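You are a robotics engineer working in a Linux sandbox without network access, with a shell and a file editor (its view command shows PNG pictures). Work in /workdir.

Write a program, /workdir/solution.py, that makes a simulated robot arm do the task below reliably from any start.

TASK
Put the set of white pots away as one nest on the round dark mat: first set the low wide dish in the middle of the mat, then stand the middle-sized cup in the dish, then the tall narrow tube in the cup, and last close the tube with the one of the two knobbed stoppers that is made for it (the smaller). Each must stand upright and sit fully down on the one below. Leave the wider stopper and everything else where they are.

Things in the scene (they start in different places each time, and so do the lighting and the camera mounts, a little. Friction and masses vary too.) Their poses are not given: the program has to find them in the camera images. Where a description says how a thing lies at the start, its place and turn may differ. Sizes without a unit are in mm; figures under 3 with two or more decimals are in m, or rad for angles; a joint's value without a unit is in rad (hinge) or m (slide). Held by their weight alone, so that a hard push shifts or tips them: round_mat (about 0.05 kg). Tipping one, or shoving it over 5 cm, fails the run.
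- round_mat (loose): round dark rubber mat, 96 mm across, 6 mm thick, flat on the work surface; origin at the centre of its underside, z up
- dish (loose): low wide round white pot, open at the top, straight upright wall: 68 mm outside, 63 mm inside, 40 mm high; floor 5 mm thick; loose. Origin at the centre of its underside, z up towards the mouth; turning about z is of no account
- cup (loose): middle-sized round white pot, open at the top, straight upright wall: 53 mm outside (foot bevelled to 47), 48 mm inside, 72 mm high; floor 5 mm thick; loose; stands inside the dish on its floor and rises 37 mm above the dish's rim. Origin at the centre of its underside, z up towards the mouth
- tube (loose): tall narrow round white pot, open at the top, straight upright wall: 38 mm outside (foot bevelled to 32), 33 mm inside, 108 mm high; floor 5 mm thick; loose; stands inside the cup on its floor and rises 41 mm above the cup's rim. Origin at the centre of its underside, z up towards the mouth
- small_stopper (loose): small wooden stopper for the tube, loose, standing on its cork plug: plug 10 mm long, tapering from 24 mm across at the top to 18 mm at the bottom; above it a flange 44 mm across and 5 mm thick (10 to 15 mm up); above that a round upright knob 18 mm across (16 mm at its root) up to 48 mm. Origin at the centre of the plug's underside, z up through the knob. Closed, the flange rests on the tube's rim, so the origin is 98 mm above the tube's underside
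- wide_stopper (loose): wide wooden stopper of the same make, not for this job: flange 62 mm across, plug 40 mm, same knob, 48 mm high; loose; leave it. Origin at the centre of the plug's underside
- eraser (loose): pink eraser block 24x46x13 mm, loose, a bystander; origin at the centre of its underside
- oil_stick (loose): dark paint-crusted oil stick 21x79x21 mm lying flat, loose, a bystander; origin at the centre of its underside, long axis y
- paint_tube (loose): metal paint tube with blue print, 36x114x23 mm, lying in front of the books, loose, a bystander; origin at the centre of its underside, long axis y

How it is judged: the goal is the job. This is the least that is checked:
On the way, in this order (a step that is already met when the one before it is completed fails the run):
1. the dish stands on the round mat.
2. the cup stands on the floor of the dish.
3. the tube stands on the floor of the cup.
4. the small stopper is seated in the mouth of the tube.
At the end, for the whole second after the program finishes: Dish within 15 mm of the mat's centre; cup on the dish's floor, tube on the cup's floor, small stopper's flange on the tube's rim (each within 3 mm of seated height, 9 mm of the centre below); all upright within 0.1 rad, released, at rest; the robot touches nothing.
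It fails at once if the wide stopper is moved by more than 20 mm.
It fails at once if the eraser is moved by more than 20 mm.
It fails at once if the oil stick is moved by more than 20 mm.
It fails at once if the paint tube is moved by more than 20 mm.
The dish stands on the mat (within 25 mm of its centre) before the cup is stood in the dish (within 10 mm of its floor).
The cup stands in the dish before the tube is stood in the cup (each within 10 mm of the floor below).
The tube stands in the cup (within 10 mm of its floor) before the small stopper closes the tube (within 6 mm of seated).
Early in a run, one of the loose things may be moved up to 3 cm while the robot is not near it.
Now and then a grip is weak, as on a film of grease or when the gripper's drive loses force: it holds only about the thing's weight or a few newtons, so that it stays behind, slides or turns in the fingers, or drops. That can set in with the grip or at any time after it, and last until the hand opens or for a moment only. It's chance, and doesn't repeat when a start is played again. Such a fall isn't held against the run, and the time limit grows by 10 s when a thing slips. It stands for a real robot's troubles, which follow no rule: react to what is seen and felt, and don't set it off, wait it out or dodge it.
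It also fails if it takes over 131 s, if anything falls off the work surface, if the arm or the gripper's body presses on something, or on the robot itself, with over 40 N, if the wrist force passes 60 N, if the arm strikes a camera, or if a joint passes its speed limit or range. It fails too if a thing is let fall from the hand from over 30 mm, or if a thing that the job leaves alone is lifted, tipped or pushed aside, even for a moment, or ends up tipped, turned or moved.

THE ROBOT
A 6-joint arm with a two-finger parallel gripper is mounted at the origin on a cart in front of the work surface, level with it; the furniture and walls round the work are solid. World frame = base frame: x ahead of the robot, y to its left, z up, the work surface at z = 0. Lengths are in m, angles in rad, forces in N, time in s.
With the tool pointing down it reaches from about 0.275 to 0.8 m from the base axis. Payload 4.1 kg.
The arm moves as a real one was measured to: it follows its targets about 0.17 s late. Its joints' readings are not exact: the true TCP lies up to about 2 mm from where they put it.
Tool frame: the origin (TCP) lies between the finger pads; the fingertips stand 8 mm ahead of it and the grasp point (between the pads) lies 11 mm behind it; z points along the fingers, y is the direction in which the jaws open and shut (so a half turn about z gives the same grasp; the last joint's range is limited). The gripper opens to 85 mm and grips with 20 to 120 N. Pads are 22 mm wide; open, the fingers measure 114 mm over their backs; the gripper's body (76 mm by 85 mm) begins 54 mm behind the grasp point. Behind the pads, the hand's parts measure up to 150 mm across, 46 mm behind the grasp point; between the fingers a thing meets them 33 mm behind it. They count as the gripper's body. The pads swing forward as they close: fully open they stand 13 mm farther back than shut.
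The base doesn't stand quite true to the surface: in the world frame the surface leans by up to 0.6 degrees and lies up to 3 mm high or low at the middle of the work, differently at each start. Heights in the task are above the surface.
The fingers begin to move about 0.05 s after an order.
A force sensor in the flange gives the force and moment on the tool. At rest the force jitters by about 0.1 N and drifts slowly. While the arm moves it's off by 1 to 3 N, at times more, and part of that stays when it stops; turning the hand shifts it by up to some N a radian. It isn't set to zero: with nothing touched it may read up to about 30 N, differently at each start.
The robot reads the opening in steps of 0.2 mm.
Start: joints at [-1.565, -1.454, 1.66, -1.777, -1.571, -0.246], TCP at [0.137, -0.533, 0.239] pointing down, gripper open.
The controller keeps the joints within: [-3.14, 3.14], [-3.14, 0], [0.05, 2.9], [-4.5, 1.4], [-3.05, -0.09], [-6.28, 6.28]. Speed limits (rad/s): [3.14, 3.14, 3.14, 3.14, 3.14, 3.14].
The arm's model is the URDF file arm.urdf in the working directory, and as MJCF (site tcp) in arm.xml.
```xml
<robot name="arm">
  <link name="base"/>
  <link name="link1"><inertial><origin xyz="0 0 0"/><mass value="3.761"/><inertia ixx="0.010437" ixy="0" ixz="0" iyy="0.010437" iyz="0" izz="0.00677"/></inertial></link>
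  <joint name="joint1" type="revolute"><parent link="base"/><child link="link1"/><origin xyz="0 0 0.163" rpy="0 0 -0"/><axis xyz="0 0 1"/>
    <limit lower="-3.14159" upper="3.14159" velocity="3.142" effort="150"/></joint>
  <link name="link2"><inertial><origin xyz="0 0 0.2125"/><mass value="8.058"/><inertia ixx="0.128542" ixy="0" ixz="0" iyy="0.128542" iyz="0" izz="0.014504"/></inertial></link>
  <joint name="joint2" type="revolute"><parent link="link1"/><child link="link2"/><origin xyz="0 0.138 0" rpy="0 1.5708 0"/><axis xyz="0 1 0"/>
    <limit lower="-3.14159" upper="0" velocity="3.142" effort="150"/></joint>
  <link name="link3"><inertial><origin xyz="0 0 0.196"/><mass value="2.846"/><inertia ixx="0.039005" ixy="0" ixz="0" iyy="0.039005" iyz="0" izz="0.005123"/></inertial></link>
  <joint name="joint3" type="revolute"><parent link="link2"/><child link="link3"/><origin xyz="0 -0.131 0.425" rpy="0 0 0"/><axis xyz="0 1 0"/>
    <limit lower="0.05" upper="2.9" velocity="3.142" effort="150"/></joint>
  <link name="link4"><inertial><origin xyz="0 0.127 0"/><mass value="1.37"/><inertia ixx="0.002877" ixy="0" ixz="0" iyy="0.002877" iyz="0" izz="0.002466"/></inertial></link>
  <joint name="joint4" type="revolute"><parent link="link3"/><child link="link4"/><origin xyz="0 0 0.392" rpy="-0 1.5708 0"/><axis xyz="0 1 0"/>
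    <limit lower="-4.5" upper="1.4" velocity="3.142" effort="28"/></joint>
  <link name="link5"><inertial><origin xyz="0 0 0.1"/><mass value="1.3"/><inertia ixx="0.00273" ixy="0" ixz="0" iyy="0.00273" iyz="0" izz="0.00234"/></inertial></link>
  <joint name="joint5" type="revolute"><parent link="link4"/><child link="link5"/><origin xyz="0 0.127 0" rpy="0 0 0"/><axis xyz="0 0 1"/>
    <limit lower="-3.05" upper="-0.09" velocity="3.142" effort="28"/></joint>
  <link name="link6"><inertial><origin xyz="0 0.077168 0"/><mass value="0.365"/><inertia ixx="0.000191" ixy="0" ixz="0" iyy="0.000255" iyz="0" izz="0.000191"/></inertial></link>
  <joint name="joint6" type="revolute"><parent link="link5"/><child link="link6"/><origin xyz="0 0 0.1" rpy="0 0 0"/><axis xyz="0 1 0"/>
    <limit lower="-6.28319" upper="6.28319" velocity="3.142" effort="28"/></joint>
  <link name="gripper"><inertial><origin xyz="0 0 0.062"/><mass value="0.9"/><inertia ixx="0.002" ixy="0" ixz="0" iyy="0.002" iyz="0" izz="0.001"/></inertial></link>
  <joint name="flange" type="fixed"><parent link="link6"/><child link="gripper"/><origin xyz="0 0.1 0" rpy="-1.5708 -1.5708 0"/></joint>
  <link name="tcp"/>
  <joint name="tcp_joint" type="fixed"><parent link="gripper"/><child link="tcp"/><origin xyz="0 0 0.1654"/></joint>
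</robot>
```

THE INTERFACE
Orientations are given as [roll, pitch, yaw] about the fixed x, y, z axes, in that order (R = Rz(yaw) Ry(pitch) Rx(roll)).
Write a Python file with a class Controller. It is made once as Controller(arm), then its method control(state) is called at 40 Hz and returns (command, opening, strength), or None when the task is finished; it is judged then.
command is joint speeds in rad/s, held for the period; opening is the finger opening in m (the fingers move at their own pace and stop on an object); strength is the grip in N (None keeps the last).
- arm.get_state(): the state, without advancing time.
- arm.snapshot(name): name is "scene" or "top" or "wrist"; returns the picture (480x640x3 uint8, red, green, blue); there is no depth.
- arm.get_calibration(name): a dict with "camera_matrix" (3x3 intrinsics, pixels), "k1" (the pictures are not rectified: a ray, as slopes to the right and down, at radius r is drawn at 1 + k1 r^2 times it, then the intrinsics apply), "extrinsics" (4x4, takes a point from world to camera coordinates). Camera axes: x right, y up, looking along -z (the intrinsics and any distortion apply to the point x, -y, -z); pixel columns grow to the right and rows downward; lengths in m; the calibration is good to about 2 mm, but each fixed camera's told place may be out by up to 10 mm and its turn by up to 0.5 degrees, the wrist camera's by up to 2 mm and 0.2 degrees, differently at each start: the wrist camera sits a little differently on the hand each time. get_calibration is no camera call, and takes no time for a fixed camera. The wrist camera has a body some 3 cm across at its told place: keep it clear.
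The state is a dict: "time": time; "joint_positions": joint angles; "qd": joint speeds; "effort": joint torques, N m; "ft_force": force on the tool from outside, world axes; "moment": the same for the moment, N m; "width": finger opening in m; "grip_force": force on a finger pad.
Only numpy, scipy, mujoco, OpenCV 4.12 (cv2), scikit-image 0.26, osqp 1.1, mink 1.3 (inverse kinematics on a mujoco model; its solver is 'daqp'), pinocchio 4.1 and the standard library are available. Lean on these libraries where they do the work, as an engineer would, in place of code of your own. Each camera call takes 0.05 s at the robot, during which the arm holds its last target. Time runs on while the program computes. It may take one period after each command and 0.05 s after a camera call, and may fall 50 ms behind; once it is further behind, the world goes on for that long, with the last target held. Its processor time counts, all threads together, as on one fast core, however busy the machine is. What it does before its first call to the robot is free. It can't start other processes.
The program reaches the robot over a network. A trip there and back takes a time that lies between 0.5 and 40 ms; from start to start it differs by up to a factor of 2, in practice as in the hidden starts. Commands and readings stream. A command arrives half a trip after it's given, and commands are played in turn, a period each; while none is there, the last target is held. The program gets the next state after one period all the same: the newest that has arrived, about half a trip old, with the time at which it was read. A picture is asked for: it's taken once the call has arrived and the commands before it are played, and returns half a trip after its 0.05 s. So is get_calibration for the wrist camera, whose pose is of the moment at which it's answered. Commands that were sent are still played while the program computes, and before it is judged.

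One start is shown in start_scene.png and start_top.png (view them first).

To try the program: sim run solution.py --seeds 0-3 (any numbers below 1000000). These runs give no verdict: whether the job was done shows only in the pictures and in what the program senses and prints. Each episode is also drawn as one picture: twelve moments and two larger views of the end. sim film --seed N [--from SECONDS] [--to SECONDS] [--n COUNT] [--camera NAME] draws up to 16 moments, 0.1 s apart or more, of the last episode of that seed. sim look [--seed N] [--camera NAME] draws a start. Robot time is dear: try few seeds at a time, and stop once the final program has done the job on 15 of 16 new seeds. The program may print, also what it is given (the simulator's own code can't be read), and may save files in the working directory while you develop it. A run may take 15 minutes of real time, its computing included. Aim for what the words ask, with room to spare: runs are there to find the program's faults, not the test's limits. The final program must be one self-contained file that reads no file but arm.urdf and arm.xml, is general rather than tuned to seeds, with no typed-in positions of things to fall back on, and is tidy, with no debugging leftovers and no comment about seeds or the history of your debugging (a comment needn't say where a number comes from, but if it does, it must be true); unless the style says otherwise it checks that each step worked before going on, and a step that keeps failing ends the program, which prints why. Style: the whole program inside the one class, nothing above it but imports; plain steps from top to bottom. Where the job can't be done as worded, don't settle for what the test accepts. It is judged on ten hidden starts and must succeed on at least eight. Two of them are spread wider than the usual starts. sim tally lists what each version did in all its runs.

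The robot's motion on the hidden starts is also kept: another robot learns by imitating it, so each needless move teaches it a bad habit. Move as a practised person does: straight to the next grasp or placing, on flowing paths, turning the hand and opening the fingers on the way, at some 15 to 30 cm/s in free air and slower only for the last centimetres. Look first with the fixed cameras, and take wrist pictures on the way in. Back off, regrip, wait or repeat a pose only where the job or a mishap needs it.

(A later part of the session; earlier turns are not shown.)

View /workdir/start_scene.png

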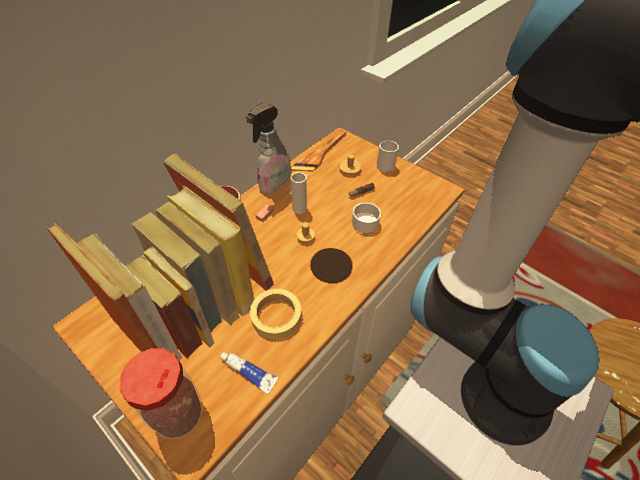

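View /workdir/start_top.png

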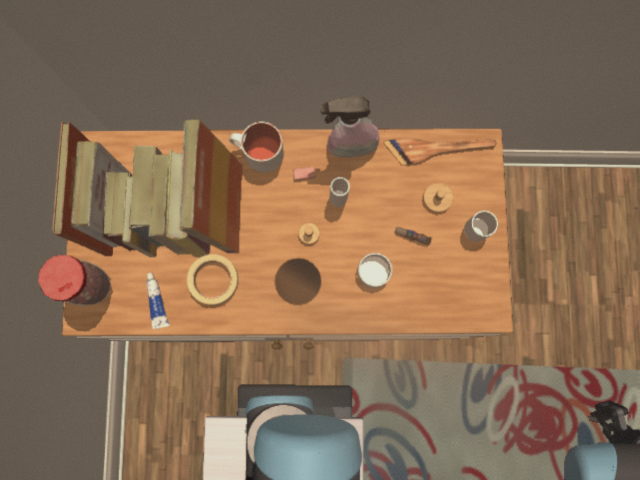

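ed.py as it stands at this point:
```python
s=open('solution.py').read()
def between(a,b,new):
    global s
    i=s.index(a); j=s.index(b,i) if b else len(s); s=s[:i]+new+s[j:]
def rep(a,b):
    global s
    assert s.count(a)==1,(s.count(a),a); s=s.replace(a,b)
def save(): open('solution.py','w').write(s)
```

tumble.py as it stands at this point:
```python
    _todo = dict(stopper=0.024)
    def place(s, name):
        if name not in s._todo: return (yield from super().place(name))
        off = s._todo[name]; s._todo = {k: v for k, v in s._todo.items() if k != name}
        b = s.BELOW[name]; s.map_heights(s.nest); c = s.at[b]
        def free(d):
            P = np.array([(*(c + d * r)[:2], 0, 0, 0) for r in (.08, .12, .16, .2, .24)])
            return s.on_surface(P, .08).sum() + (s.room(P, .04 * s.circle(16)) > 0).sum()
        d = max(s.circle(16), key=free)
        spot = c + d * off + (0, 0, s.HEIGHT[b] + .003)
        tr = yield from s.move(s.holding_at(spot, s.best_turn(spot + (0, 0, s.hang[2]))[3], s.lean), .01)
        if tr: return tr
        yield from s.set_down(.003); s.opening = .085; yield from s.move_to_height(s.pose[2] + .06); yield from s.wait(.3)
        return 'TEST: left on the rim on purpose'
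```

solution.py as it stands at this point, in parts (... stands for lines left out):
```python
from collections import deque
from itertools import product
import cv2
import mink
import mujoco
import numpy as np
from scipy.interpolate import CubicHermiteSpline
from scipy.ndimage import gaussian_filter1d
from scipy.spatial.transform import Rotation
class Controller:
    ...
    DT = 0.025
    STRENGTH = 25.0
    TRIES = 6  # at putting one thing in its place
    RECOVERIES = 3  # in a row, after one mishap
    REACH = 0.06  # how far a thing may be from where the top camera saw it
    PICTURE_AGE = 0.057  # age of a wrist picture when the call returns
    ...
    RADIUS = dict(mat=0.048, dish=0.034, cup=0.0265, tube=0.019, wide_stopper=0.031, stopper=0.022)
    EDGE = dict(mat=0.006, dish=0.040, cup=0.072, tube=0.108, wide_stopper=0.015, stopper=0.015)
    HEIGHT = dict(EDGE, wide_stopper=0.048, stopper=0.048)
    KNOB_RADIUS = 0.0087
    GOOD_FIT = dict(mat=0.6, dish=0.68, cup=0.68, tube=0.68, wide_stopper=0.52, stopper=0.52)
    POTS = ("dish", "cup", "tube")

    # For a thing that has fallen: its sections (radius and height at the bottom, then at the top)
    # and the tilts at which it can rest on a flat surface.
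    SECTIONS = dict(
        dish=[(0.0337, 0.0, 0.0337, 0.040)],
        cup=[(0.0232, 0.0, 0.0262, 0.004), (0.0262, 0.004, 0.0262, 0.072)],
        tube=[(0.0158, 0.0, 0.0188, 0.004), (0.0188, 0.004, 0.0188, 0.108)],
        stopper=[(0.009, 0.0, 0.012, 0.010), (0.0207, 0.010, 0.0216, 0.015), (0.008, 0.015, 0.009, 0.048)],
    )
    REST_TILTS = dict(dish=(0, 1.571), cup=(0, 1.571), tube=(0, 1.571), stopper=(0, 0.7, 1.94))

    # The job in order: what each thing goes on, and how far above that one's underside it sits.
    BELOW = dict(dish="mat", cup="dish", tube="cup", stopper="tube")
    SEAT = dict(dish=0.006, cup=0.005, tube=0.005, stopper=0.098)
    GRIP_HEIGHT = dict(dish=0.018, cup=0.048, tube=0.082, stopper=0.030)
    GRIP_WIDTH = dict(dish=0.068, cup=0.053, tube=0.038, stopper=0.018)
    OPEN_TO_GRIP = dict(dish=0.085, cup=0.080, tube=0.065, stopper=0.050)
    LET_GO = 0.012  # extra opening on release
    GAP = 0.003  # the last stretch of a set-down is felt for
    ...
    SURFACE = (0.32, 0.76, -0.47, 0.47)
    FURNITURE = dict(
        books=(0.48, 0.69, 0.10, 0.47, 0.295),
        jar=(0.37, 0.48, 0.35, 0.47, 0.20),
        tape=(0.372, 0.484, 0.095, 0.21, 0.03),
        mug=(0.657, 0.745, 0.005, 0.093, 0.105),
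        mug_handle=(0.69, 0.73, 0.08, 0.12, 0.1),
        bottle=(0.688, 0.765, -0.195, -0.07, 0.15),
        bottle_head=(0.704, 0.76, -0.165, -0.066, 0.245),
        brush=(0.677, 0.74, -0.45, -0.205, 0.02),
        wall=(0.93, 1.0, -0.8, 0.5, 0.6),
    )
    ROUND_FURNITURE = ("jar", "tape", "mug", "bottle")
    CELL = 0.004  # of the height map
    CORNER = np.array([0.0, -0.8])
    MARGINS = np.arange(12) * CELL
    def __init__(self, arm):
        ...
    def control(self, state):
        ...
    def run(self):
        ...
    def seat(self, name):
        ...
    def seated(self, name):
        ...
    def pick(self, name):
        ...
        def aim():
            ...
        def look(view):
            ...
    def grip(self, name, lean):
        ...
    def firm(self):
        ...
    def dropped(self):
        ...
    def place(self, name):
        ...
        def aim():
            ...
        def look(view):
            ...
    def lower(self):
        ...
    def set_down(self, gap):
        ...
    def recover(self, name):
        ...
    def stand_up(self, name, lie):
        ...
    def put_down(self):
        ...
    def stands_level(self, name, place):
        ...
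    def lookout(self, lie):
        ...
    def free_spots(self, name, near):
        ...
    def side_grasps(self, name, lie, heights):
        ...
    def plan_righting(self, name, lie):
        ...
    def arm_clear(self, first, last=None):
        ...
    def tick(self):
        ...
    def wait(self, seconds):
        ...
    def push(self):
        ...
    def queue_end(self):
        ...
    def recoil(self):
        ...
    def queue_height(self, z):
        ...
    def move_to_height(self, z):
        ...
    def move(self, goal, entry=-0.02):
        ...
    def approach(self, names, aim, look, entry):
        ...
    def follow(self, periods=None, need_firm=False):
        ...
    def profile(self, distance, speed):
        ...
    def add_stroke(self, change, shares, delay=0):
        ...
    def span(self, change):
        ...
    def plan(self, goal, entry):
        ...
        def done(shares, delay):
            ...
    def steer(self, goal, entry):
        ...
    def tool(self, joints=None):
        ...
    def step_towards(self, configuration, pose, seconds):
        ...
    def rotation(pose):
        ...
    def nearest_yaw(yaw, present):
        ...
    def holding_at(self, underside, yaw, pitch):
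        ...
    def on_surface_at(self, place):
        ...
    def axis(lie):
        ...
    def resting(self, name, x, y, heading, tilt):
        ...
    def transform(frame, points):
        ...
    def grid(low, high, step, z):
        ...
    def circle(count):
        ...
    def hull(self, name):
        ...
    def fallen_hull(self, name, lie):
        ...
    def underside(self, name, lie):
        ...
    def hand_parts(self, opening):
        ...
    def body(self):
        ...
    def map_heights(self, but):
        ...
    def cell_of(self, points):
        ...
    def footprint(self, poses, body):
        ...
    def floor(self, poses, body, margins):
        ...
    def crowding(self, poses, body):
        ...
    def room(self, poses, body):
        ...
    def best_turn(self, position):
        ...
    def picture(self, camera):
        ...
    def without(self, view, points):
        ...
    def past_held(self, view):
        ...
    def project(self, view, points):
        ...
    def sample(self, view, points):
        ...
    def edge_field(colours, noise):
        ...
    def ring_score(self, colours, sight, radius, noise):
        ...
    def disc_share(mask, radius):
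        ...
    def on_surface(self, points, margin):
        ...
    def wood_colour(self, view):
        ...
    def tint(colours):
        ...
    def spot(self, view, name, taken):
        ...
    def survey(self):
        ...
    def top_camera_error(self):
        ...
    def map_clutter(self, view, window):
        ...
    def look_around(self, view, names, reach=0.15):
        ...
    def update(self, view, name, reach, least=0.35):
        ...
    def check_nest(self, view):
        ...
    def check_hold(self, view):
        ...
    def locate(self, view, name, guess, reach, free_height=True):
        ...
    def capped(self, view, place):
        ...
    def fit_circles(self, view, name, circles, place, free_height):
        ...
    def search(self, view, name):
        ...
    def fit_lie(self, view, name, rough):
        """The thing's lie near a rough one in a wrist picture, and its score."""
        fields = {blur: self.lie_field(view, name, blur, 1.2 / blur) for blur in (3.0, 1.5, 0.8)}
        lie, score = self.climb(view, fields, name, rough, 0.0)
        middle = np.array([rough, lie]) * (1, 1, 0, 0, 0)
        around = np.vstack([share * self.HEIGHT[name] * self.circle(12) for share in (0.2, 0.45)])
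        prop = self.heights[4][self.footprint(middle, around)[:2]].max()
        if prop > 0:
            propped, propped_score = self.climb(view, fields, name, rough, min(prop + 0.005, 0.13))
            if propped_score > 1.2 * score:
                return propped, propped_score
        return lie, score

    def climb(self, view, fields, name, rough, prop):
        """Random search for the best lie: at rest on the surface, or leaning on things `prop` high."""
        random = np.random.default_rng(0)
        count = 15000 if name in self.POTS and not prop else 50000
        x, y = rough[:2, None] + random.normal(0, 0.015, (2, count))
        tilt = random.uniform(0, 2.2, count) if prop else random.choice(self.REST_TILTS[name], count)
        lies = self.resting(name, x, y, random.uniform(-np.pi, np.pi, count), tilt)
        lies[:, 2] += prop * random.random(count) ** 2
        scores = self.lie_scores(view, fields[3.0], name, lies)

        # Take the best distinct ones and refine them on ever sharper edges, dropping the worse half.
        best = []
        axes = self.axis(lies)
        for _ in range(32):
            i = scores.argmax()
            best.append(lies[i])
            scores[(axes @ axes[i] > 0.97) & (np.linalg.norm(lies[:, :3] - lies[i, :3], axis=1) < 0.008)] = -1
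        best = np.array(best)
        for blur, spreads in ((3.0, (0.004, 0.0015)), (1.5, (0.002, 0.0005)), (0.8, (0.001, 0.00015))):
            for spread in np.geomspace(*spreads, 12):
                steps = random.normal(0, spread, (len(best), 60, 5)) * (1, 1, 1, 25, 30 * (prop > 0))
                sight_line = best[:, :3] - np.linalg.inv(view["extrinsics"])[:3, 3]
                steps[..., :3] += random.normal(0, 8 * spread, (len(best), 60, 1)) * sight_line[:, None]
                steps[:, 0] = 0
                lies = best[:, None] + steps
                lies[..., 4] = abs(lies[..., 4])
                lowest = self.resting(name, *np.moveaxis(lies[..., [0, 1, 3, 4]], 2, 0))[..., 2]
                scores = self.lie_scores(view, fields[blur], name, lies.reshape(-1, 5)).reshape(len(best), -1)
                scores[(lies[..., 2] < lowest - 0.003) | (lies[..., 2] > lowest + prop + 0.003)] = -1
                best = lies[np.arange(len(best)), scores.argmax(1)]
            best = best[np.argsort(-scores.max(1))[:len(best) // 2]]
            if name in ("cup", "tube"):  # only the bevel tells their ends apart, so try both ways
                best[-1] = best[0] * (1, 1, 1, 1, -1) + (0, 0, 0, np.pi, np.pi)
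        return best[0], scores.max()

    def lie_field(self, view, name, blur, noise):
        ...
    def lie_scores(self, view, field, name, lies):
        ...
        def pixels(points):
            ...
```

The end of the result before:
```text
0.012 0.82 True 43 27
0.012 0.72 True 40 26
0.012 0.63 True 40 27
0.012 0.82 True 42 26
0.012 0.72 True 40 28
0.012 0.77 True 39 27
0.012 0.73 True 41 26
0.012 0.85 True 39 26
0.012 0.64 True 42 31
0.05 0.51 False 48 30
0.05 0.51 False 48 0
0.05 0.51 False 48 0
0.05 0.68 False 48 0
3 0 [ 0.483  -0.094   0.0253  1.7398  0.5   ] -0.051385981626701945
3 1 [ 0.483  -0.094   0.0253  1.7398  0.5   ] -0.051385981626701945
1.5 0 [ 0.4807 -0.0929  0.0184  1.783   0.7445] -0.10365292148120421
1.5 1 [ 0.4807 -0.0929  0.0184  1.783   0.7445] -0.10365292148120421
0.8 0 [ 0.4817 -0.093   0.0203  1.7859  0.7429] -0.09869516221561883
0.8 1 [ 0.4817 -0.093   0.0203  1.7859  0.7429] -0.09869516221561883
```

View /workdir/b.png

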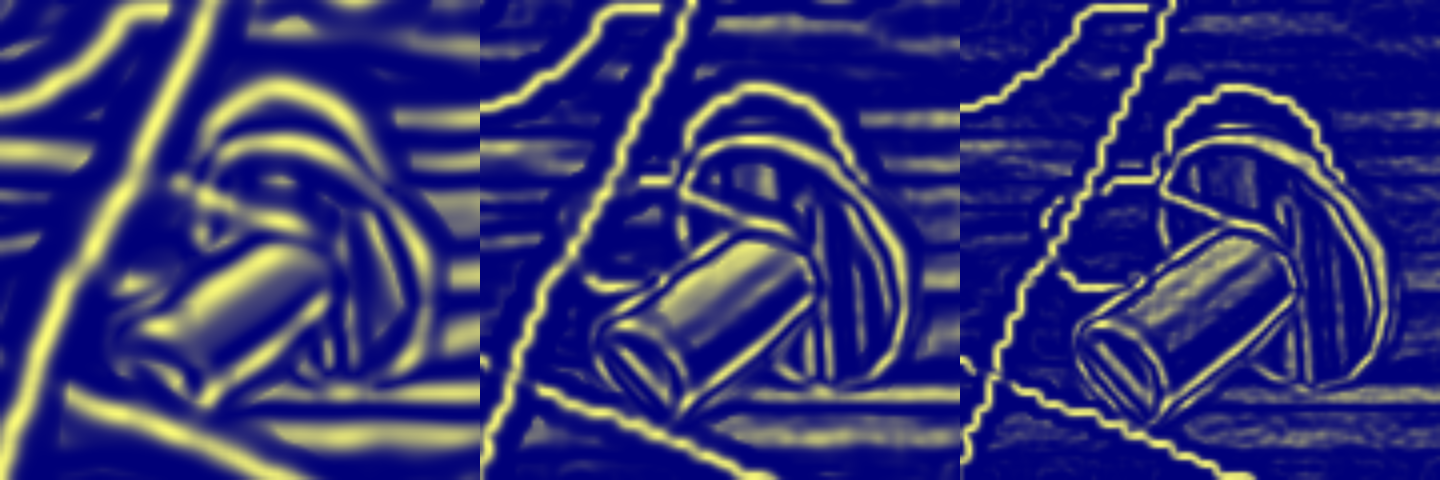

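```bash
cd /workdir; python - <<'E'
from ed import *
rep("[(0.009, 0.0, 0.012, 0.010), (0.0207, 0.010, 0.0216, 0.015), (0.008, 0.015, 0.009, 0.048)]","[(0.0088, 0.0, 0.0117, 0.010), (0.0212, 0.010, 0.0215, 0.015), (0.0078, 0.015, 0.0088, 0.048)]")
rep("(0, 0.7, 1.94)","(0, 0.71, 1.94)")
rep('''        fields = {blur: self.lie_field(view, name, blur, 1.2 / blur) for blur in (3.0, 1.5, 0.8)}
''','''        medium = self.lie_field(view, name, 1.3, 0.9)
        fields = cv2.GaussianBlur(medium, (0, 0), 1.5) * np.float32((1.6, 1.6, 1, 1)), medium, self.lie_field(view, name, 0.8, 1.5)
''')
rep("fields[3.0]","fields[0]")
rep("for blur, spreads in ((3.0, (0.004, 0.0015)), (1.5, (0.002, 0.0005)), (0.8, (0.001, 0.00015))):","for field, spreads in zip(fields, ((0.003, 0.001), (0.0015, 0.0004), (0.0008, 0.00015))):")
rep("fields[blur]","field")
rep("(1, 1, 1, 25, 30 * (prop > 0))","(1, 1, 1, 40, 40 * (prop > 0))")
save()
E
python lie.py data/r17992218126* data/r179922181270* data/r1799221119761409440.pkl data/r1799218793* | grep -v array; sed -i 's/_todo = dict(stopper=0.024)/_todo = dict(stopper=0.024)/' tumble.py; cat solution.py wrap.py tumble.py > dev2.py; sim run dev2.py --seeds 8,11
```

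```text
stopper [ 0.4868 -0.0952  0.0248  0.      0.    ] [ 0.4827 -0.0927  0.0225  1.7713  0.71  ] 0.0870616417487837 2.59
stopper [ 0.4868 -0.0952  0.0248  0.      0.    ] [ 0.4826 -0.0927  0.0223  1.7735  0.71  ] 0.08639076868732207 2.78
stopper [ 0.4868 -0.0952  0.0248  0.      0.    ] [ 0.4827 -0.0926  0.0224  1.7755  0.71  ] 0.08661478302066518 2.77
stopper [ 0.4588 -0.1992  0.0206  5.24    0.72  ] [ 0.4764 -0.1846  0.0106 -1.5971  1.94  ] 0.13495506394285356 2.92
stopper [ 0.408  -0.152   0.0133 -1.5803  1.94  ] [ 0.4091 -0.1566  0.0101 -1.6364  1.94  ] 0.08917527375711141 2.83
stopper [ 0.3908 -0.1672  0.0202  5.24    0.72  ] [ 0.4088 -0.1515  0.0106 -1.5666  1.94  ] 0.13254821962870206 2.88
stopper [ 0.3908 -0.1672  0.0202  5.24    0.72  ] [ 0.4088 -0.1515  0.0107 -1.5664  1.94  ] 0.13183380430800612 2.55
cup [ 0.492  -0.044   0.0269  1.572   1.571 ] [ 0.4928 -0.0445  0.0271  1.5586  1.571 ] 0.24351020257626796 3.23
cup [ 0.456  -0.056   0.027   2.0825  1.571 ] [ 0.4571 -0.0559  0.0269  2.0822  1.571 ] 0.26433769097785775 1.2
tube [ 0.548  -0.124   0.0195  0.786   1.571 ] [ 0.5482 -0.1214  0.017   0.7364  1.571 ] 0.19948515721071422 3.48
stopper [ 0.54   -0.088   0.0178  1.048   1.94  ] [ 0.5386 -0.0856  0.0165  1.0802  1.94  ] 0.1003215306570017 2.26
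    (None, None, None, False)
cup [ 0.428  -0.016   0.0251  1.572   1.571 ] [ 0.4299 -0.0162  0.0259  1.7397  1.571 ] 0.2543105671808785 1.28
tube [ 0.568  -0.052   0.0172  1.048   1.571 ] [ 0.5687 -0.0516  0.0169  1.0338  1.571 ] 0.31005280451993444 1.34
tube [ 0.528  -0.08    0.0171  0.5091  1.571 ] [ 0.5281 -0.0797  0.0167  0.5076  1.571 ] 0.28486976934521924 1.33
cup [ 0.488  -0.164   0.0308  4.454   1.571 ] [ 0.4881 -0.1635  0.0302  1.3159  1.571 ] 0.2650577842436272 1.4
tube [ 0.492  -0.268   0.0233  5.24    1.571 ] [ 0.493  -0.2691  0.022  -1.1486  1.571 ] 0.26860654961676916 3.71
stopper [ 0.492  -0.208   0.0283  0.      0.    ] [ 0.5001 -0.2101  0.0259 -0.3916  0.71  ] 0.16333838742949047 2.74
cup [ 0.548  -0.132   0.0286  0.786   1.571 ] [ 0.5528 -0.1361  0.0283  0.7669  1.571 ] 0.25540275217589964 1.41
tube [ 0.576 -0.172  0.021  0.524  1.571] [ 0.5803 -0.1739  0.0209  0.5168  1.571 ] 0.28913470848653205 4.16
tube [ 0.552  -0.152   0.0216  1.0418  1.571 ] [ 0.5527 -0.1521  0.021   1.0374  1.571 ] 0.2677284573949519 1.95
stopper [0.448  0.052  0.0264 0.     0.    ] [ 0.4486  0.0538  0.0235 -0.4066  0.    ] 0.18078087502033438 3.1
seed 8: ran (46.33 s, 3.07 s of it while the program computed)
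  peaks (forces smoothed over 0.04 s; joint_speed as a share of its limit): {'wrist_N': 15.7, 'joint_speed': 0.3}
  printed:
    data/r1799222338079955835.pkl
    stopper: TEST: left on the rim on purpose
       (t=23.42)
    The dish sits on the mat, 0.2 mm off its centre.
    The cup sits on the dish, 0.3 mm off its centre.
    The tube sits on the cup, 0.1 mm off its centre.
    The stopper sits on the tube, 0.3 mm off its centre.
seed 11: ran (51.37 s, 2.04 s of it while the program computed)
  peaks (forces smoothed over 0.04 s; joint_speed as a share of its limit): {'wrist_N': 13.78, 'joint_speed': 0.46}
  printed:
    data/r1799222338081778078.pkl
    cup: the grip went slack
       (t=9.99)
    stopper: TEST: left on the rim on purpose
       (t=26.82)
    stopper: the grip went slack
       (t=44.49)
    The dish sits on the mat, 0.3 mm off its centre.
    The cup sits on the dish, 0.8 mm off its centre.
    The tube sits on the cup, 0.2 mm off its centre.
    The stopper sits on the tube, 0.0 mm off its centre.
seed 8 drawn, picture: /workdir/pics/film_27_8.png
seed 11 drawn, picture: /workdir/pics/film_27_11.png
2 run
```

```bash
cd /workdir; wc -l solution.py; awk 'length>120{print FILENAME": "FNR": "length}' solution.py; sed -n 1,520p solution.py
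```

```bash
cd /workdir; sed -n '521,$p' solution.py
```

View /workdir/pics/film_27_11.png

```text
1143 solution.py
solution.py: 336: 123
solution.py: 619: 125
solution.py: 735: 152
solution.py: 811: 122
solution.py: 1032: 122
solution.py: 1040: 131
solution.py: 1094: 123
from collections import deque
from itertools import product

import cv2
import mink
import mujoco
import numpy as np
from scipy.interpolate import CubicHermiteSpline
from scipy.ndimage import gaussian_filter1d
from scipy.spatial.transform import Rotation


class Controller:
    """Nests dish, cup and tube on the mat and closes the tube with the small stopper.

    A hand's pose is (x, y, z, yaw, pitch) of the TCP; pitch 0 points straight down.
    A fallen thing's lie is (x, y, z) of its middle and (heading, tilt) of its axis.
    The steps are generators that yield one command per control period.
    """

    DT = 0.025
    STRENGTH = 25.0
    TRIES = 6  # at putting one thing in its place
    RECOVERIES = 3  # in a row, after one mishap
    REACH = 0.06  # how far a thing may be from where the top camera saw it
    PICTURE_AGE = 0.057  # age of a wrist picture when the call returns

    # Each thing is recognised by a circle (rim or flange) of RADIUS, EDGE above its underside.
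    RADIUS = dict(mat=0.048, dish=0.034, cup=0.0265, tube=0.019, wide_stopper=0.031, stopper=0.022)
    EDGE = dict(mat=0.006, dish=0.040, cup=0.072, tube=0.108, wide_stopper=0.015, stopper=0.015)
    HEIGHT = dict(EDGE, wide_stopper=0.048, stopper=0.048)
    KNOB_RADIUS = 0.0087
    GOOD_FIT = dict(mat=0.6, dish=0.68, cup=0.68, tube=0.68, wide_stopper=0.52, stopper=0.52)
    POTS = ("dish", "cup", "tube")

    # For a thing that has fallen: its sections (radius and height at the bottom, then at the top)
    # and the tilts at which it can rest on a flat surface.
    SECTIONS = dict(
        dish=[(0.0337, 0.0, 0.0337, 0.040)],
        cup=[(0.0232, 0.0, 0.0262, 0.004), (0.0262, 0.004, 0.0262, 0.072)],
        tube=[(0.0158, 0.0, 0.0188, 0.004), (0.0188, 0.004, 0.0188, 0.108)],
        stopper=[(0.0088, 0.0, 0.0117, 0.010), (0.0212, 0.010, 0.0215, 0.015), (0.0078, 0.015, 0.0088, 0.048)],
    )
    REST_TILTS = dict(dish=(0, 1.571), cup=(0, 1.571), tube=(0, 1.571), stopper=(0, 0.71, 1.94))

    # The job in order: what each thing goes on, and how far above that one's underside it sits.
    BELOW = dict(dish="mat", cup="dish", tube="cup", stopper="tube")
    SEAT = dict(dish=0.006, cup=0.005, tube=0.005, stopper=0.098)
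    GRIP_HEIGHT = dict(dish=0.018, cup=0.048, tube=0.082, stopper=0.030)
    GRIP_WIDTH = dict(dish=0.068, cup=0.053, tube=0.038, stopper=0.018)
    OPEN_TO_GRIP = dict(dish=0.085, cup=0.080, tube=0.065, stopper=0.050)
    LET_GO = 0.012  # extra opening on release
    GAP = 0.003  # the last stretch of a set-down is felt for

    # The work surface (x0, x1, y0, y1) and the fixed furniture to keep clear of (..., height).
    SURFACE = (0.32, 0.76, -0.47, 0.47)
    FURNITURE = dict(
        books=(0.48, 0.69, 0.10, 0.47, 0.295),
        jar=(0.37, 0.48, 0.35, 0.47, 0.20),
        tape=(0.372, 0.484, 0.095, 0.21, 0.03),
        mug=(0.657, 0.745, 0.005, 0.093, 0.105),
        mug_handle=(0.69, 0.73, 0.08, 0.12, 0.1),
        bottle=(0.688, 0.765, -0.195, -0.07, 0.15),
        bottle_head=(0.704, 0.76, -0.165, -0.066, 0.245),
        brush=(0.677, 0.74, -0.45, -0.205, 0.02),
        wall=(0.93, 1.0, -0.8, 0.5, 0.6),
    )
    ROUND_FURNITURE = ("jar", "tape", "mug", "bottle")
    CELL = 0.004  # of the height map
    CORNER = np.array([0.0, -0.8])
    MARGINS = np.arange(12) * CELL

    def __init__(self, arm):
        cv2.setNumThreads(1)
        self.arm = arm
        self.model = mujoco.MjModel.from_xml_path("arm.xml")
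        self.target = mink.Configuration(self.model)
        self.scratch = mink.Configuration(self.model)
        self.task = mink.FrameTask("tcp", "site", position_cost=1.0, orientation_cost=0.3)
        self.limits = [mink.ConfigurationLimit(self.model),
                       mink.VelocityLimit(self.model, {f"joint{i}": 2.4 for i in range(1, 7)})]
        self.cells = self.grid(self.CORNER, self.CORNER + (1.0, 1.3), self.CELL, 0.01)
        x, y = self.cells[..., 0], self.cells[..., 1]
        self.furniture = np.full(x.shape, -0.01, np.float32)
        for name, (x0, x1, y0, y1, height) in self.FURNITURE.items():
            offset = (2 * x - x0 - x1) / (x1 - x0), (2 * y - y0 - y1) / (y1 - y0)
            inside = np.linalg.norm(offset, 2 if name in self.ROUND_FURNITURE else np.inf, axis=0) < 1.001
            self.furniture[inside] = np.maximum(self.furniture[inside], height)
        self.clutter = np.zeros(x.shape, bool)  # low bystanders
        self.at = {}  # where the underside of each thing is
        self.surveyed = {}  # where the top camera saw it at the start
        self.stood = {}  # where the wrist camera saw it standing on the surface
        self.unseen = set(self.RADIUS)  # not yet seen by the wrist camera
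        self.mistaken = []  # what the top camera wrongly took for the stopper
        self.nest = ["mat"]  # what is in place so far, from the bottom up
        self.held = None
        self.hang = np.zeros(3)  # underside of the held thing in the tool frame
        self.lean = 0.0  # the hand's pitch at which the held thing is upright
        self.opening = 0.085
        self.queue = np.zeros((0, 5))  # pose changes of the periods to come
        self.forces = deque(maxlen=24)
        self.steps = self.run()

    def control(self, state):
        self.state = state
        self.forces.append(state["ft_force"])
        return next(self.steps, None)

    # ------------------------------------------------------------------ the job

    def run(self):
        self.target.update(self.state["joint_positions"])
        tool = self.tool()
        self.pose = np.r_[tool[:3, 3], np.arctan2(tool[1, 0], tool[0, 0]), 0.0]
        self.wrist = self.arm.get_calibration("wrist")
        self.mount = self.wrist["extrinsics"] @ tool
        self.home = self.pose.copy()
        self.survey()

        tries = dict.fromkeys(self.BELOW, 0)
        while "stopper" not in self.nest:
            name = list(self.BELOW)[len(self.nest) - 1]
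            tries[name] += 1
            trouble = (yield from self.pick(name)) or (yield from self.place(name))
            for _ in range(self.RECOVERIES):
                if trouble and tries[name] < self.TRIES:
                    print(f"{name}: {trouble}")
                    trouble = yield from self.recover(name)
            if trouble:
                print(f"Giving up on the {name} after repeated failures; the last: {trouble}.")
                yield from self.put_down()
                return
            if self.seated(name):
                self.nest.append(name)
            elif name == "cup" and not self.seated("dish"):
                self.nest.pop()

        yield from self.move_to_height(self.pose[2] + 0.06)
        yield from self.wait(0.2)
        for name, below in self.BELOW.items():
            verdict = "sits" if self.seated(name) else "does NOT sit right"
            off = 1000 * np.hypot(*(self.at[name] - self.at[below])[:2])
            print(f"The {name} {verdict} on the {below}, {off:.1f} mm off its centre.")

    def seat(self, name):
        return self.at[self.BELOW[name]] + (0, 0, self.SEAT[name])

    def seated(self, name):
        off = self.at[name] - self.seat(name)
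        return np.hypot(*off[:2]) < (0.012 if name == "dish" else 0.009) and abs(off[2]) < 0.007

    def pick(self, name):
        """Grips the standing thing from above. Like every step, returns what went wrong, if anything."""

        def aim():
            return self.best_turn(self.at[name] + (0, 0, self.GRIP_HEIGHT[name]))

        def look(view):
            return self.update(view, name, self.REACH)

        self.opening = self.OPEN_TO_GRIP[name]
        entry = self.HEIGHT[name] - self.GRIP_HEIGHT[name] + 0.008
        away = self.at[name] + (0, 0, self.GRIP_HEIGHT[name]) - self.pose[:3]
        if np.hypot(*away[:2]) < 0.005 and abs(away[2]) < entry and abs(self.pose[4]) < 0.25:
            self.add_stroke((*away, 0, 0), self.profile(np.linalg.norm(away), 0.15))  # the fingers are round it
        elif trouble := (yield from self.approach([name], aim, look, entry)):
            return trouble
        return (yield from self.follow()) or (yield from self.grip(name, self.pose[4]))

    def grip(self, name, lean):
        """Closes the fingers, slowly as they meet the thing, and checks that they hold it."""
        width = self.GRIP_WIDTH[name]
        for _ in range(40):
            self.opening = max(0.0, self.opening - (0.004 if self.opening > width + 0.008 else 0.0015))
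            yield self.tick()
            if self.firm() and abs(self.state["width"] - width) < 0.005:
                self.opening, self.held, self.lean = 0.0, name, lean
                self.hang = self.transform(np.linalg.inv(self.tool()), self.at[name]) * (1, 0, 1)
                return None
        return "no firm grip"

    def firm(self):
        return self.state["grip_force"] > 0.68 * self.STRENGTH

    def dropped(self):
        return self.state["width"] < self.GRIP_WIDTH[self.held] - 0.007

    def place(self, name):
        """Sets the held thing down on the one below it and checks that it sits there."""
        below = self.BELOW[name]

        def aim():
            spot = self.seat(name) + (0, 0, self.GAP)
            return self.holding_at(spot, self.best_turn(spot + (0, 0, self.hang[2]))[3], self.lean)

        def look(view):
            self.check_nest(view)
            return self.check_hold(view)

        trouble = yield from self.approach(self.nest, aim, look, self.HEIGHT[below] - self.SEAT[name])
        trouble = trouble or (yield from self.lower())
        if trouble:
            return trouble
        yield from self.set_down(self.GAP)
        if not (self.update(self.picture("wrist"), name, 0.012) and self.seated(name)):
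            return "not seen to sit right"
        return None

    def lower(self):
        """Plays the queued descent. If the grip gives way or catches again, measures the hold anew."""
        up = self.rotation(self.queue_end())[2]
        underside = self.queue_end()[2] + up @ self.hang
        while len(self.queue):
            was_firm = self.firm()
            if trouble := (yield from self.follow(1)):
                return trouble
            if self.firm() != was_firm:
                yield from self.recoil()
                if trouble := (yield from self.follow(8)):
                    return trouble
                if not self.check_hold(self.picture("wrist")):
                    return "turned in the fingers"
                self.queue_height(min(self.pose[2], underside - up @ self.hang))
        return None

    def set_down(self, gap):
        """Lowers the held thing slowly until it is felt to stand, and lets go.

        A slack grip cannot pass on the touch, so then the hand only closes the expected gap.
        """
        expected = self.pose[2] - gap
        while self.push()[2] < 2.5 and self.tool()[2, 3] > expected - (0.006 if self.firm() else 0.0):
            self.add_stroke((0, 0, -0.007 * self.DT, 0, 0), [1.0])
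            yield self.tick()
        self.at[self.held] = self.transform(self.tool(), self.hang)
        self.opening = self.GRIP_WIDTH[self.held] + self.LET_GO
        self.held = None
        yield from self.recoil()
        for _ in range(30):
            yield self.tick()
            if self.state["width"] > self.opening - 0.005:
                break

    # ------------------------------------------------------------------ mishaps

    def recover(self, name):
        """Ends with an empty hand and the thing standing at a known place."""
        yield from self.put_down()
        if name == "stopper" and name in self.unseen and len(self.mistaken) < 2:
            # Wood on wood is faint from above, so try the next best place.
            self.mistaken.append((name, self.surveyed[name]))
            place, score = self.spot(self.first_view, name, [*self.surveyed.items(), *self.mistaken])
            if score > 0.7 * self.spot(self.first_view, name, list(self.surveyed.items())[:-1])[1]:
                self.surveyed[name] = place
                self.at[name] = self.on_surface_at(place + self.top_camera_error())
                return None
        self.unseen.discard(name)
        self.opening = self.OPEN_TO_GRIP[name]
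        yield from self.wait(0.15 + (self.opening - self.state["width"]) / 0.14)
        view = self.picture("wrist")
        for guess in (self.at[name], self.seat(name), self.on_surface_at(self.pose)):
            place, quality, in_sight = self.locate(view, name, guess, 0.05)
            if quality > 1.18 * self.GOOD_FIT[name] and in_sight > 0.55 and self.stands_level(name, place):
                self.at[name] = place
                return None

        # It has rolled away or toppled: clear the top camera's view and look for it.
        self.map_heights([name])
        yield from self.move_to_height(max(self.pose[2], 0.17))
        if trouble := (yield from self.move(self.home)):
            return trouble
        yield from self.wait(0.3)
        return (yield from self.stand_up(name, self.search(self.picture("top"), name)))

    def stand_up(self, name, lie):
        """Looks closely at the lost thing and, if it has toppled, stands it on a free spot."""
        for _ in range(4):
            if trouble := (yield from self.move(self.lookout(lie))):
                return trouble
            yield from self.wait(0.3)
            view = self.picture("wrist")
            lie, score = self.fit_lie(view, name, lie)
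            if score < (0.12 if name in self.POTS else 0.055):
                return "cannot be found"
            self.at[name] = self.underside(name, lie)
            view = self.without(view, self.fallen_hull(name, lie))
            self.check_nest(view)
            self.look_around(view, [name], reach=0.25)
            if lie[4] < 0.06 or (lie[4] < 0.2 and self.stands_level(name, self.at[name])):
                return None

            plan = self.plan_righting(name, lie)
            if not plan:
                self.opening = self.GRIP_WIDTH[name] + 0.01
                plan = self.plan_righting(name, lie)
            if not plan:
                return "lies where the hand cannot get at it"
            grasp, spot, yaw, upright = plan
            lean = grasp[4] - round(np.cos(grasp[3] - lie[3])) * lie[4]
            wanted = self.resting(name, spot[0], spot[1], lie[3] + yaw - grasp[3], 0.0 if upright else lie[4])
            above, pitch = self.underside(name, wanted) + (0, 0, 0.007), lean if upright else grasp[4]
            trouble = ((yield from self.move(grasp, 0.04))
                       or (yield from self.grip(name, lean))
                       or (yield from self.move(self.holding_at(above, yaw, pitch), 0.01)))
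            if trouble:
                print(f"{name}: {trouble} while standing it up")
                yield from self.put_down()
            else:
                lie = wanted
                yield from self.set_down(0.007)
            self.opening = max(self.opening, self.GRIP_WIDTH[name] + self.LET_GO)
            yield from self.move_to_height(self.pose[2] + 0.06)
            self.opening = self.OPEN_TO_GRIP[name]
            if upright and not trouble:
                return None
        return "cannot be stood up"

    def put_down(self):
        """Stops, and if the thing is still in the fingers sets it on the surface and lets go."""
        yield from self.recoil()
        name = self.held
        if name:
            yield from self.follow(8)
        if name and not self.dropped():
            measured = abs(self.lean - self.pose[4]) < 0.01 and self.check_hold(self.picture("wrist"))
            gap = self.GAP + 0.001 if measured else 0.02
            self.map_heights([name])
            underside = self.transform(self.tool(), self.hang)
            if np.hypot(*(underside - self.at[name])[:2]) < 0.012:  # still over where it was picked up
                height = self.pose[2] - self.tool()[2, 3] + underside[2] - self.at[name][2]
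                gap = min(gap, height)
                self.queue_height(self.pose[2] - height + gap)
            else:
                body = self.body()
                height = gap - (body @ self.rotation(self.pose)[2]).min()
                poses = np.array([(*(spot + (0, 0, height)), *self.pose[3:]) for spot in self.free_spots(name, underside)])
                self.plan(poses[np.minimum(self.room(poses, body), 0.012).argmax()], 0.01)
            if (yield from self.follow()):
                yield from self.recoil()
            if not self.dropped():
                yield from self.set_down(gap)
        self.held = None

    def stands_level(self, name, place):
        """Whether a thing at this place has level ground: its seat, the mat or the bare surface."""
        off_mat = np.hypot(*(place - self.at["mat"])[:2])
        if np.linalg.norm(place - self.seat(name)) < 0.008 or (name == "dish" and off_mat < 0.04):
            return True
        return off_mat > self.RADIUS["mat"] + self.SECTIONS[name][0][0] and abs(place[2]) < 0.012

    def lookout(self, lie):
        """A pose from which the wrist camera looks into one end of a fallen thing."""
        yaws = self.nearest_yaw(lie[3] + np.array([0, np.pi]), self.pose[3])
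        poses = np.array([(lie[0] + 0.045 * np.cos(yaw), lie[1] + 0.045 * np.sin(yaw), 0, yaw, 0) for yaw in yaws])
        poses[:, 2] = np.maximum(self.floor(poses, self.body(), 0.02) + 0.02, 0.14)
        if np.hypot(*(lie[:2] - self.at["mat"][:2])) < 0.09:
            poses[:, 2] = np.maximum(poses[:, 2], 0.18)
        return poses[np.argmin(poses[:, 2] + 0.01 * abs(yaws - self.pose[3]))]

    def free_spots(self, name, near):
        """Places on the surface with room round them for the thing, the nearest first."""
        empty = (self.heights[0] < 0) & self.on_surface(self.cells, 0.01) & (self.cells[..., 1] < 0.1)
        room = cv2.distanceTransform(empty.astype(np.uint8), cv2.DIST_L2, 5)[::6, ::6] * self.CELL
        spots = self.cells[::6, ::6][room > min(self.RADIUS[name] + 0.035, 0.9 * room.max())]
        return [self.on_surface_at(spot) for spot in sorted(spots, key=lambda spot: np.hypot(*(spot - near)[:2]))]

    def side_grasps(self, name, lie, heights):
        """Clear grasps across a fallen thing at these heights on it, the best first.

        Each comes with its height and with the pitch it would take to stand the thing up.
        """
        fingers = np.vstack(self.hand_parts(self.GRIP_WIDTH[name])[:2])
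        height, side, slant = np.reshape(np.meshgrid(heights, (1, -1), np.radians(np.arange(-30, 61, 7.5))), (3, -1))
        poses = np.c_[lie[:3] + np.outer(height - self.HEIGHT[name] / 2, self.axis(lie)),
                      self.nearest_yaw(lie[3] + np.pi * (side < 0), self.pose[3]), side * slant]
        lowest = self.on_surface_at(lie)[2] + 0.004 - (self.rotation(poses)[:, 2] @ fingers.T).min(1)
        poses[:, 2] = np.maximum(poses[:, 2], lowest)
        lean = side * (slant - lie[4])
        room = self.room(poses, self.body())
        cost = np.maximum(abs(slant), abs(lean)) + 0.03 * abs(poses[:, 3] - self.pose[3])
        cost += 40 * np.maximum(0, 0.008 - room) + 10 * abs(height - heights[0])
        return [(poses[i], height[i], lean[i]) for i in np.argsort(cost) if room[i] >= 0 and abs(lean[i]) < 2]

    def plan_righting(self, name, lie):
        """A grasp, the spot and yaw at which to put the thing, and whether it will stand there.

        If it cannot be stood up from where it lies, it is to be laid where it can. None if neither works.
        """
        heights = self.HEIGHT[name] - np.array([0.021, 0.012, 0.03] if name in self.POTS else [0.011])
        grasps = self.side_grasps(name, lie, heights)
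        options = sorted(product(self.free_spots(name, lie[:3]), np.radians(np.arange(-180, 180, 30))),
                         key=lambda option: np.hypot(*(option[0][:2] - lie[:2])) + 0.08 * abs(option[1]))[:500]
        body = self.body()

        for grasp, height, lean in [g for g in grasps if abs(g[2]) < 1.1 and self.arm_clear(g[0])][:4]:
            poses = np.array([(*(spot + (0, 0, height)), grasp[3] + turn, lean) for spot, turn in options])
            for i in np.flatnonzero(self.room(poses, body) > 0.01)[:25]:
                if self.arm_clear(grasp, poses[i]):
                    return grasp, options[i][0], poses[i, 3], True

        grasp = next((g[0] for g in sorted(grasps, key=lambda g: abs(g[0][4])) if self.arm_clear(g[0])), None)
        for spot, turn in options if grasp is not None else []:
            laid = self.resting(name, spot[0], spot[1], lie[3] + turn, lie[4])
            if self.heights[3][self.cell_of(self.fallen_hull(name, laid))].max() > 0:
                continue
            for later, _, lean in self.side_grasps(name, laid, heights[:1])[:1]:
                pose = np.r_[later[:3], grasp[3] + turn, grasp[4]]
                if (abs(lean) < 1.05 and self.room(np.array([later, pose]), body).min() > 0.01
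                        and self.arm_clear(later) and self.arm_clear(grasp, pose)):
                    return grasp, spot, pose[3], False
        return None

    def arm_clear(self, first, last=None):
        """Whether the arm reaches a slanted pose, and from there another, without touching anything."""
        path = [first] if last is None else np.linspace(first, last, 6)
        self.scratch.update(self.target.q)
        hand = np.vstack(self.hand_parts(self.opening)[2:])
        ball = np.vstack([0.05 * self.circle(8) - (0, 0, 0.04), 0.025 * self.circle(6) - (0, 0, 0.065)])
        before = self.pose
        for pose in path:
            for between in [*np.linspace(before, pose, 8), pose, pose]:
                speeds = self.step_towards(self.scratch, between, 1.0)
            before = pose
            joints = self.scratch.data.xpos[3:7]
            links = np.vstack([np.linspace(a, b, 6) for a, b in zip(joints, joints[1:])])
            reached = np.linalg.norm(self.task.compute_error(self.scratch)) < 0.002 and abs(speeds).max() < 0.02
            if (not reached or abs(pose[3]) > 4.6 or not -2.75 < self.scratch.q[4] < -0.4 or self.scratch.q[2] < 0.5
                    or self.room(np.pad(links, ((0, 0), (0, 2))), ball).min() < 0.012
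                    or pose[2] + (hand @ self.rotation(pose)[2]).min() < self.on_surface_at(pose)[2] + 0.008):
                return False
        return True

    # ------------------------------------------------------------------ moving

    def tick(self):
        """The command that takes the arm one period further along the queued path."""
        if len(self.queue):
            self.pose = self.pose + self.queue[0]
            self.queue = self.queue[1:]
        return self.step_towards(self.target, self.pose, self.DT), self.opening, self.STRENGTH

    def wait(self, seconds):
        for _ in range(round(seconds / self.DT)):
            yield self.tick()

    def push(self):
        """The force on the hand beyond what the sensor has read of late."""
        return self.state["ft_force"] - np.median(self.forces, 0)

    def queue_end(self):
        return self.pose + self.queue.sum(0)

    def recoil(self):
        """Drops the queued path and takes back the target's lead in height over the arm."""
        self.queue = self.queue[:0]
        lead = self.pose[2] - self.tool()[2, 3]
        periods = 1 + int(abs(lead) / 0.01)
        self.add_stroke((0, 0, -lead, 0, 0), np.full(periods, 1 / periods))
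        yield from self.wait(periods * self.DT)

    def queue_height(self, z):
        self.add_stroke((0, 0, z - self.pose[2], 0, 0), self.profile(z - self.pose[2], 0.18))

    def move_to_height(self, z):
        self.queue_height(z)
        yield from self.wait(len(self.queue) * self.DT)

    def move(self, goal, entry=-0.02):
        self.plan(goal, entry)
        return (yield from self.follow(need_firm=True))

    def approach(self, names, aim, look, entry):
        """Flows towards the pose aim() at the named things, correcting it from two wrist pictures.

        The last `entry` metres are straight down; they are left in the queue.
        """
        self.map_heights(names)
        departure, arrival = self.plan(aim(), entry)
        trouble = yield from self.follow(departure + 8, need_firm=True)
        if trouble := trouble or (yield from self.follow(arrival - departure - 18)):
            return trouble
        view = self.picture("wrist")
        seen = look(view)
        self.look_around(view, names)
        arrival = self.steer(aim(), entry)
        if trouble := (yield from self.follow(max(10, arrival))):
            return trouble
        if not (look(self.picture("wrist")) or seen):
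            return "not seen where it should be"
        self.steer(aim(), entry)
        return None

    def follow(self, periods=None, need_firm=False):
        """Plays the queued path, or some periods of it, while feeling for a bump or a failing grip."""
        for _ in range(len(self.queue) if periods is None else periods):
            rising = len(self.queue) and self.queue[0, 2] > 0
            yield self.tick()
            if np.linalg.norm(self.push()) > (30 if rising else 10):
                return "bumped into something"
            if self.held and self.dropped():
                return "slipped out of the fingers"
            if self.held and need_firm and not self.firm():
                return "the grip went slack"
        return None

    def profile(self, distance, speed):
        """Shares of a stroke per period: a smooth start, a steady stretch and a smooth stop."""
        ramp = np.clip(np.sqrt(abs(distance) / 0.45), 0.075, 0.5)
        steady = max(abs(distance) / speed, ramp)
        shares = np.convolve(np.ones(round(steady / self.DT)), np.hanning(round(ramp / self.DT) + 2)[1:-1])
        return shares / shares.sum()

    def add_stroke(self, change, shares, delay=0):
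        """Lays a stroke over the queued ones, so that they blend into one path."""
        end = delay + len(shares)
        self.queue = np.pad(self.queue, ((0, max(0, end - len(self.queue))), (0, 0)))
        self.queue[delay:end] += np.outer(shares, change)

    def span(self, change):
        """Length of a level move, a turn counting as some distance."""
```

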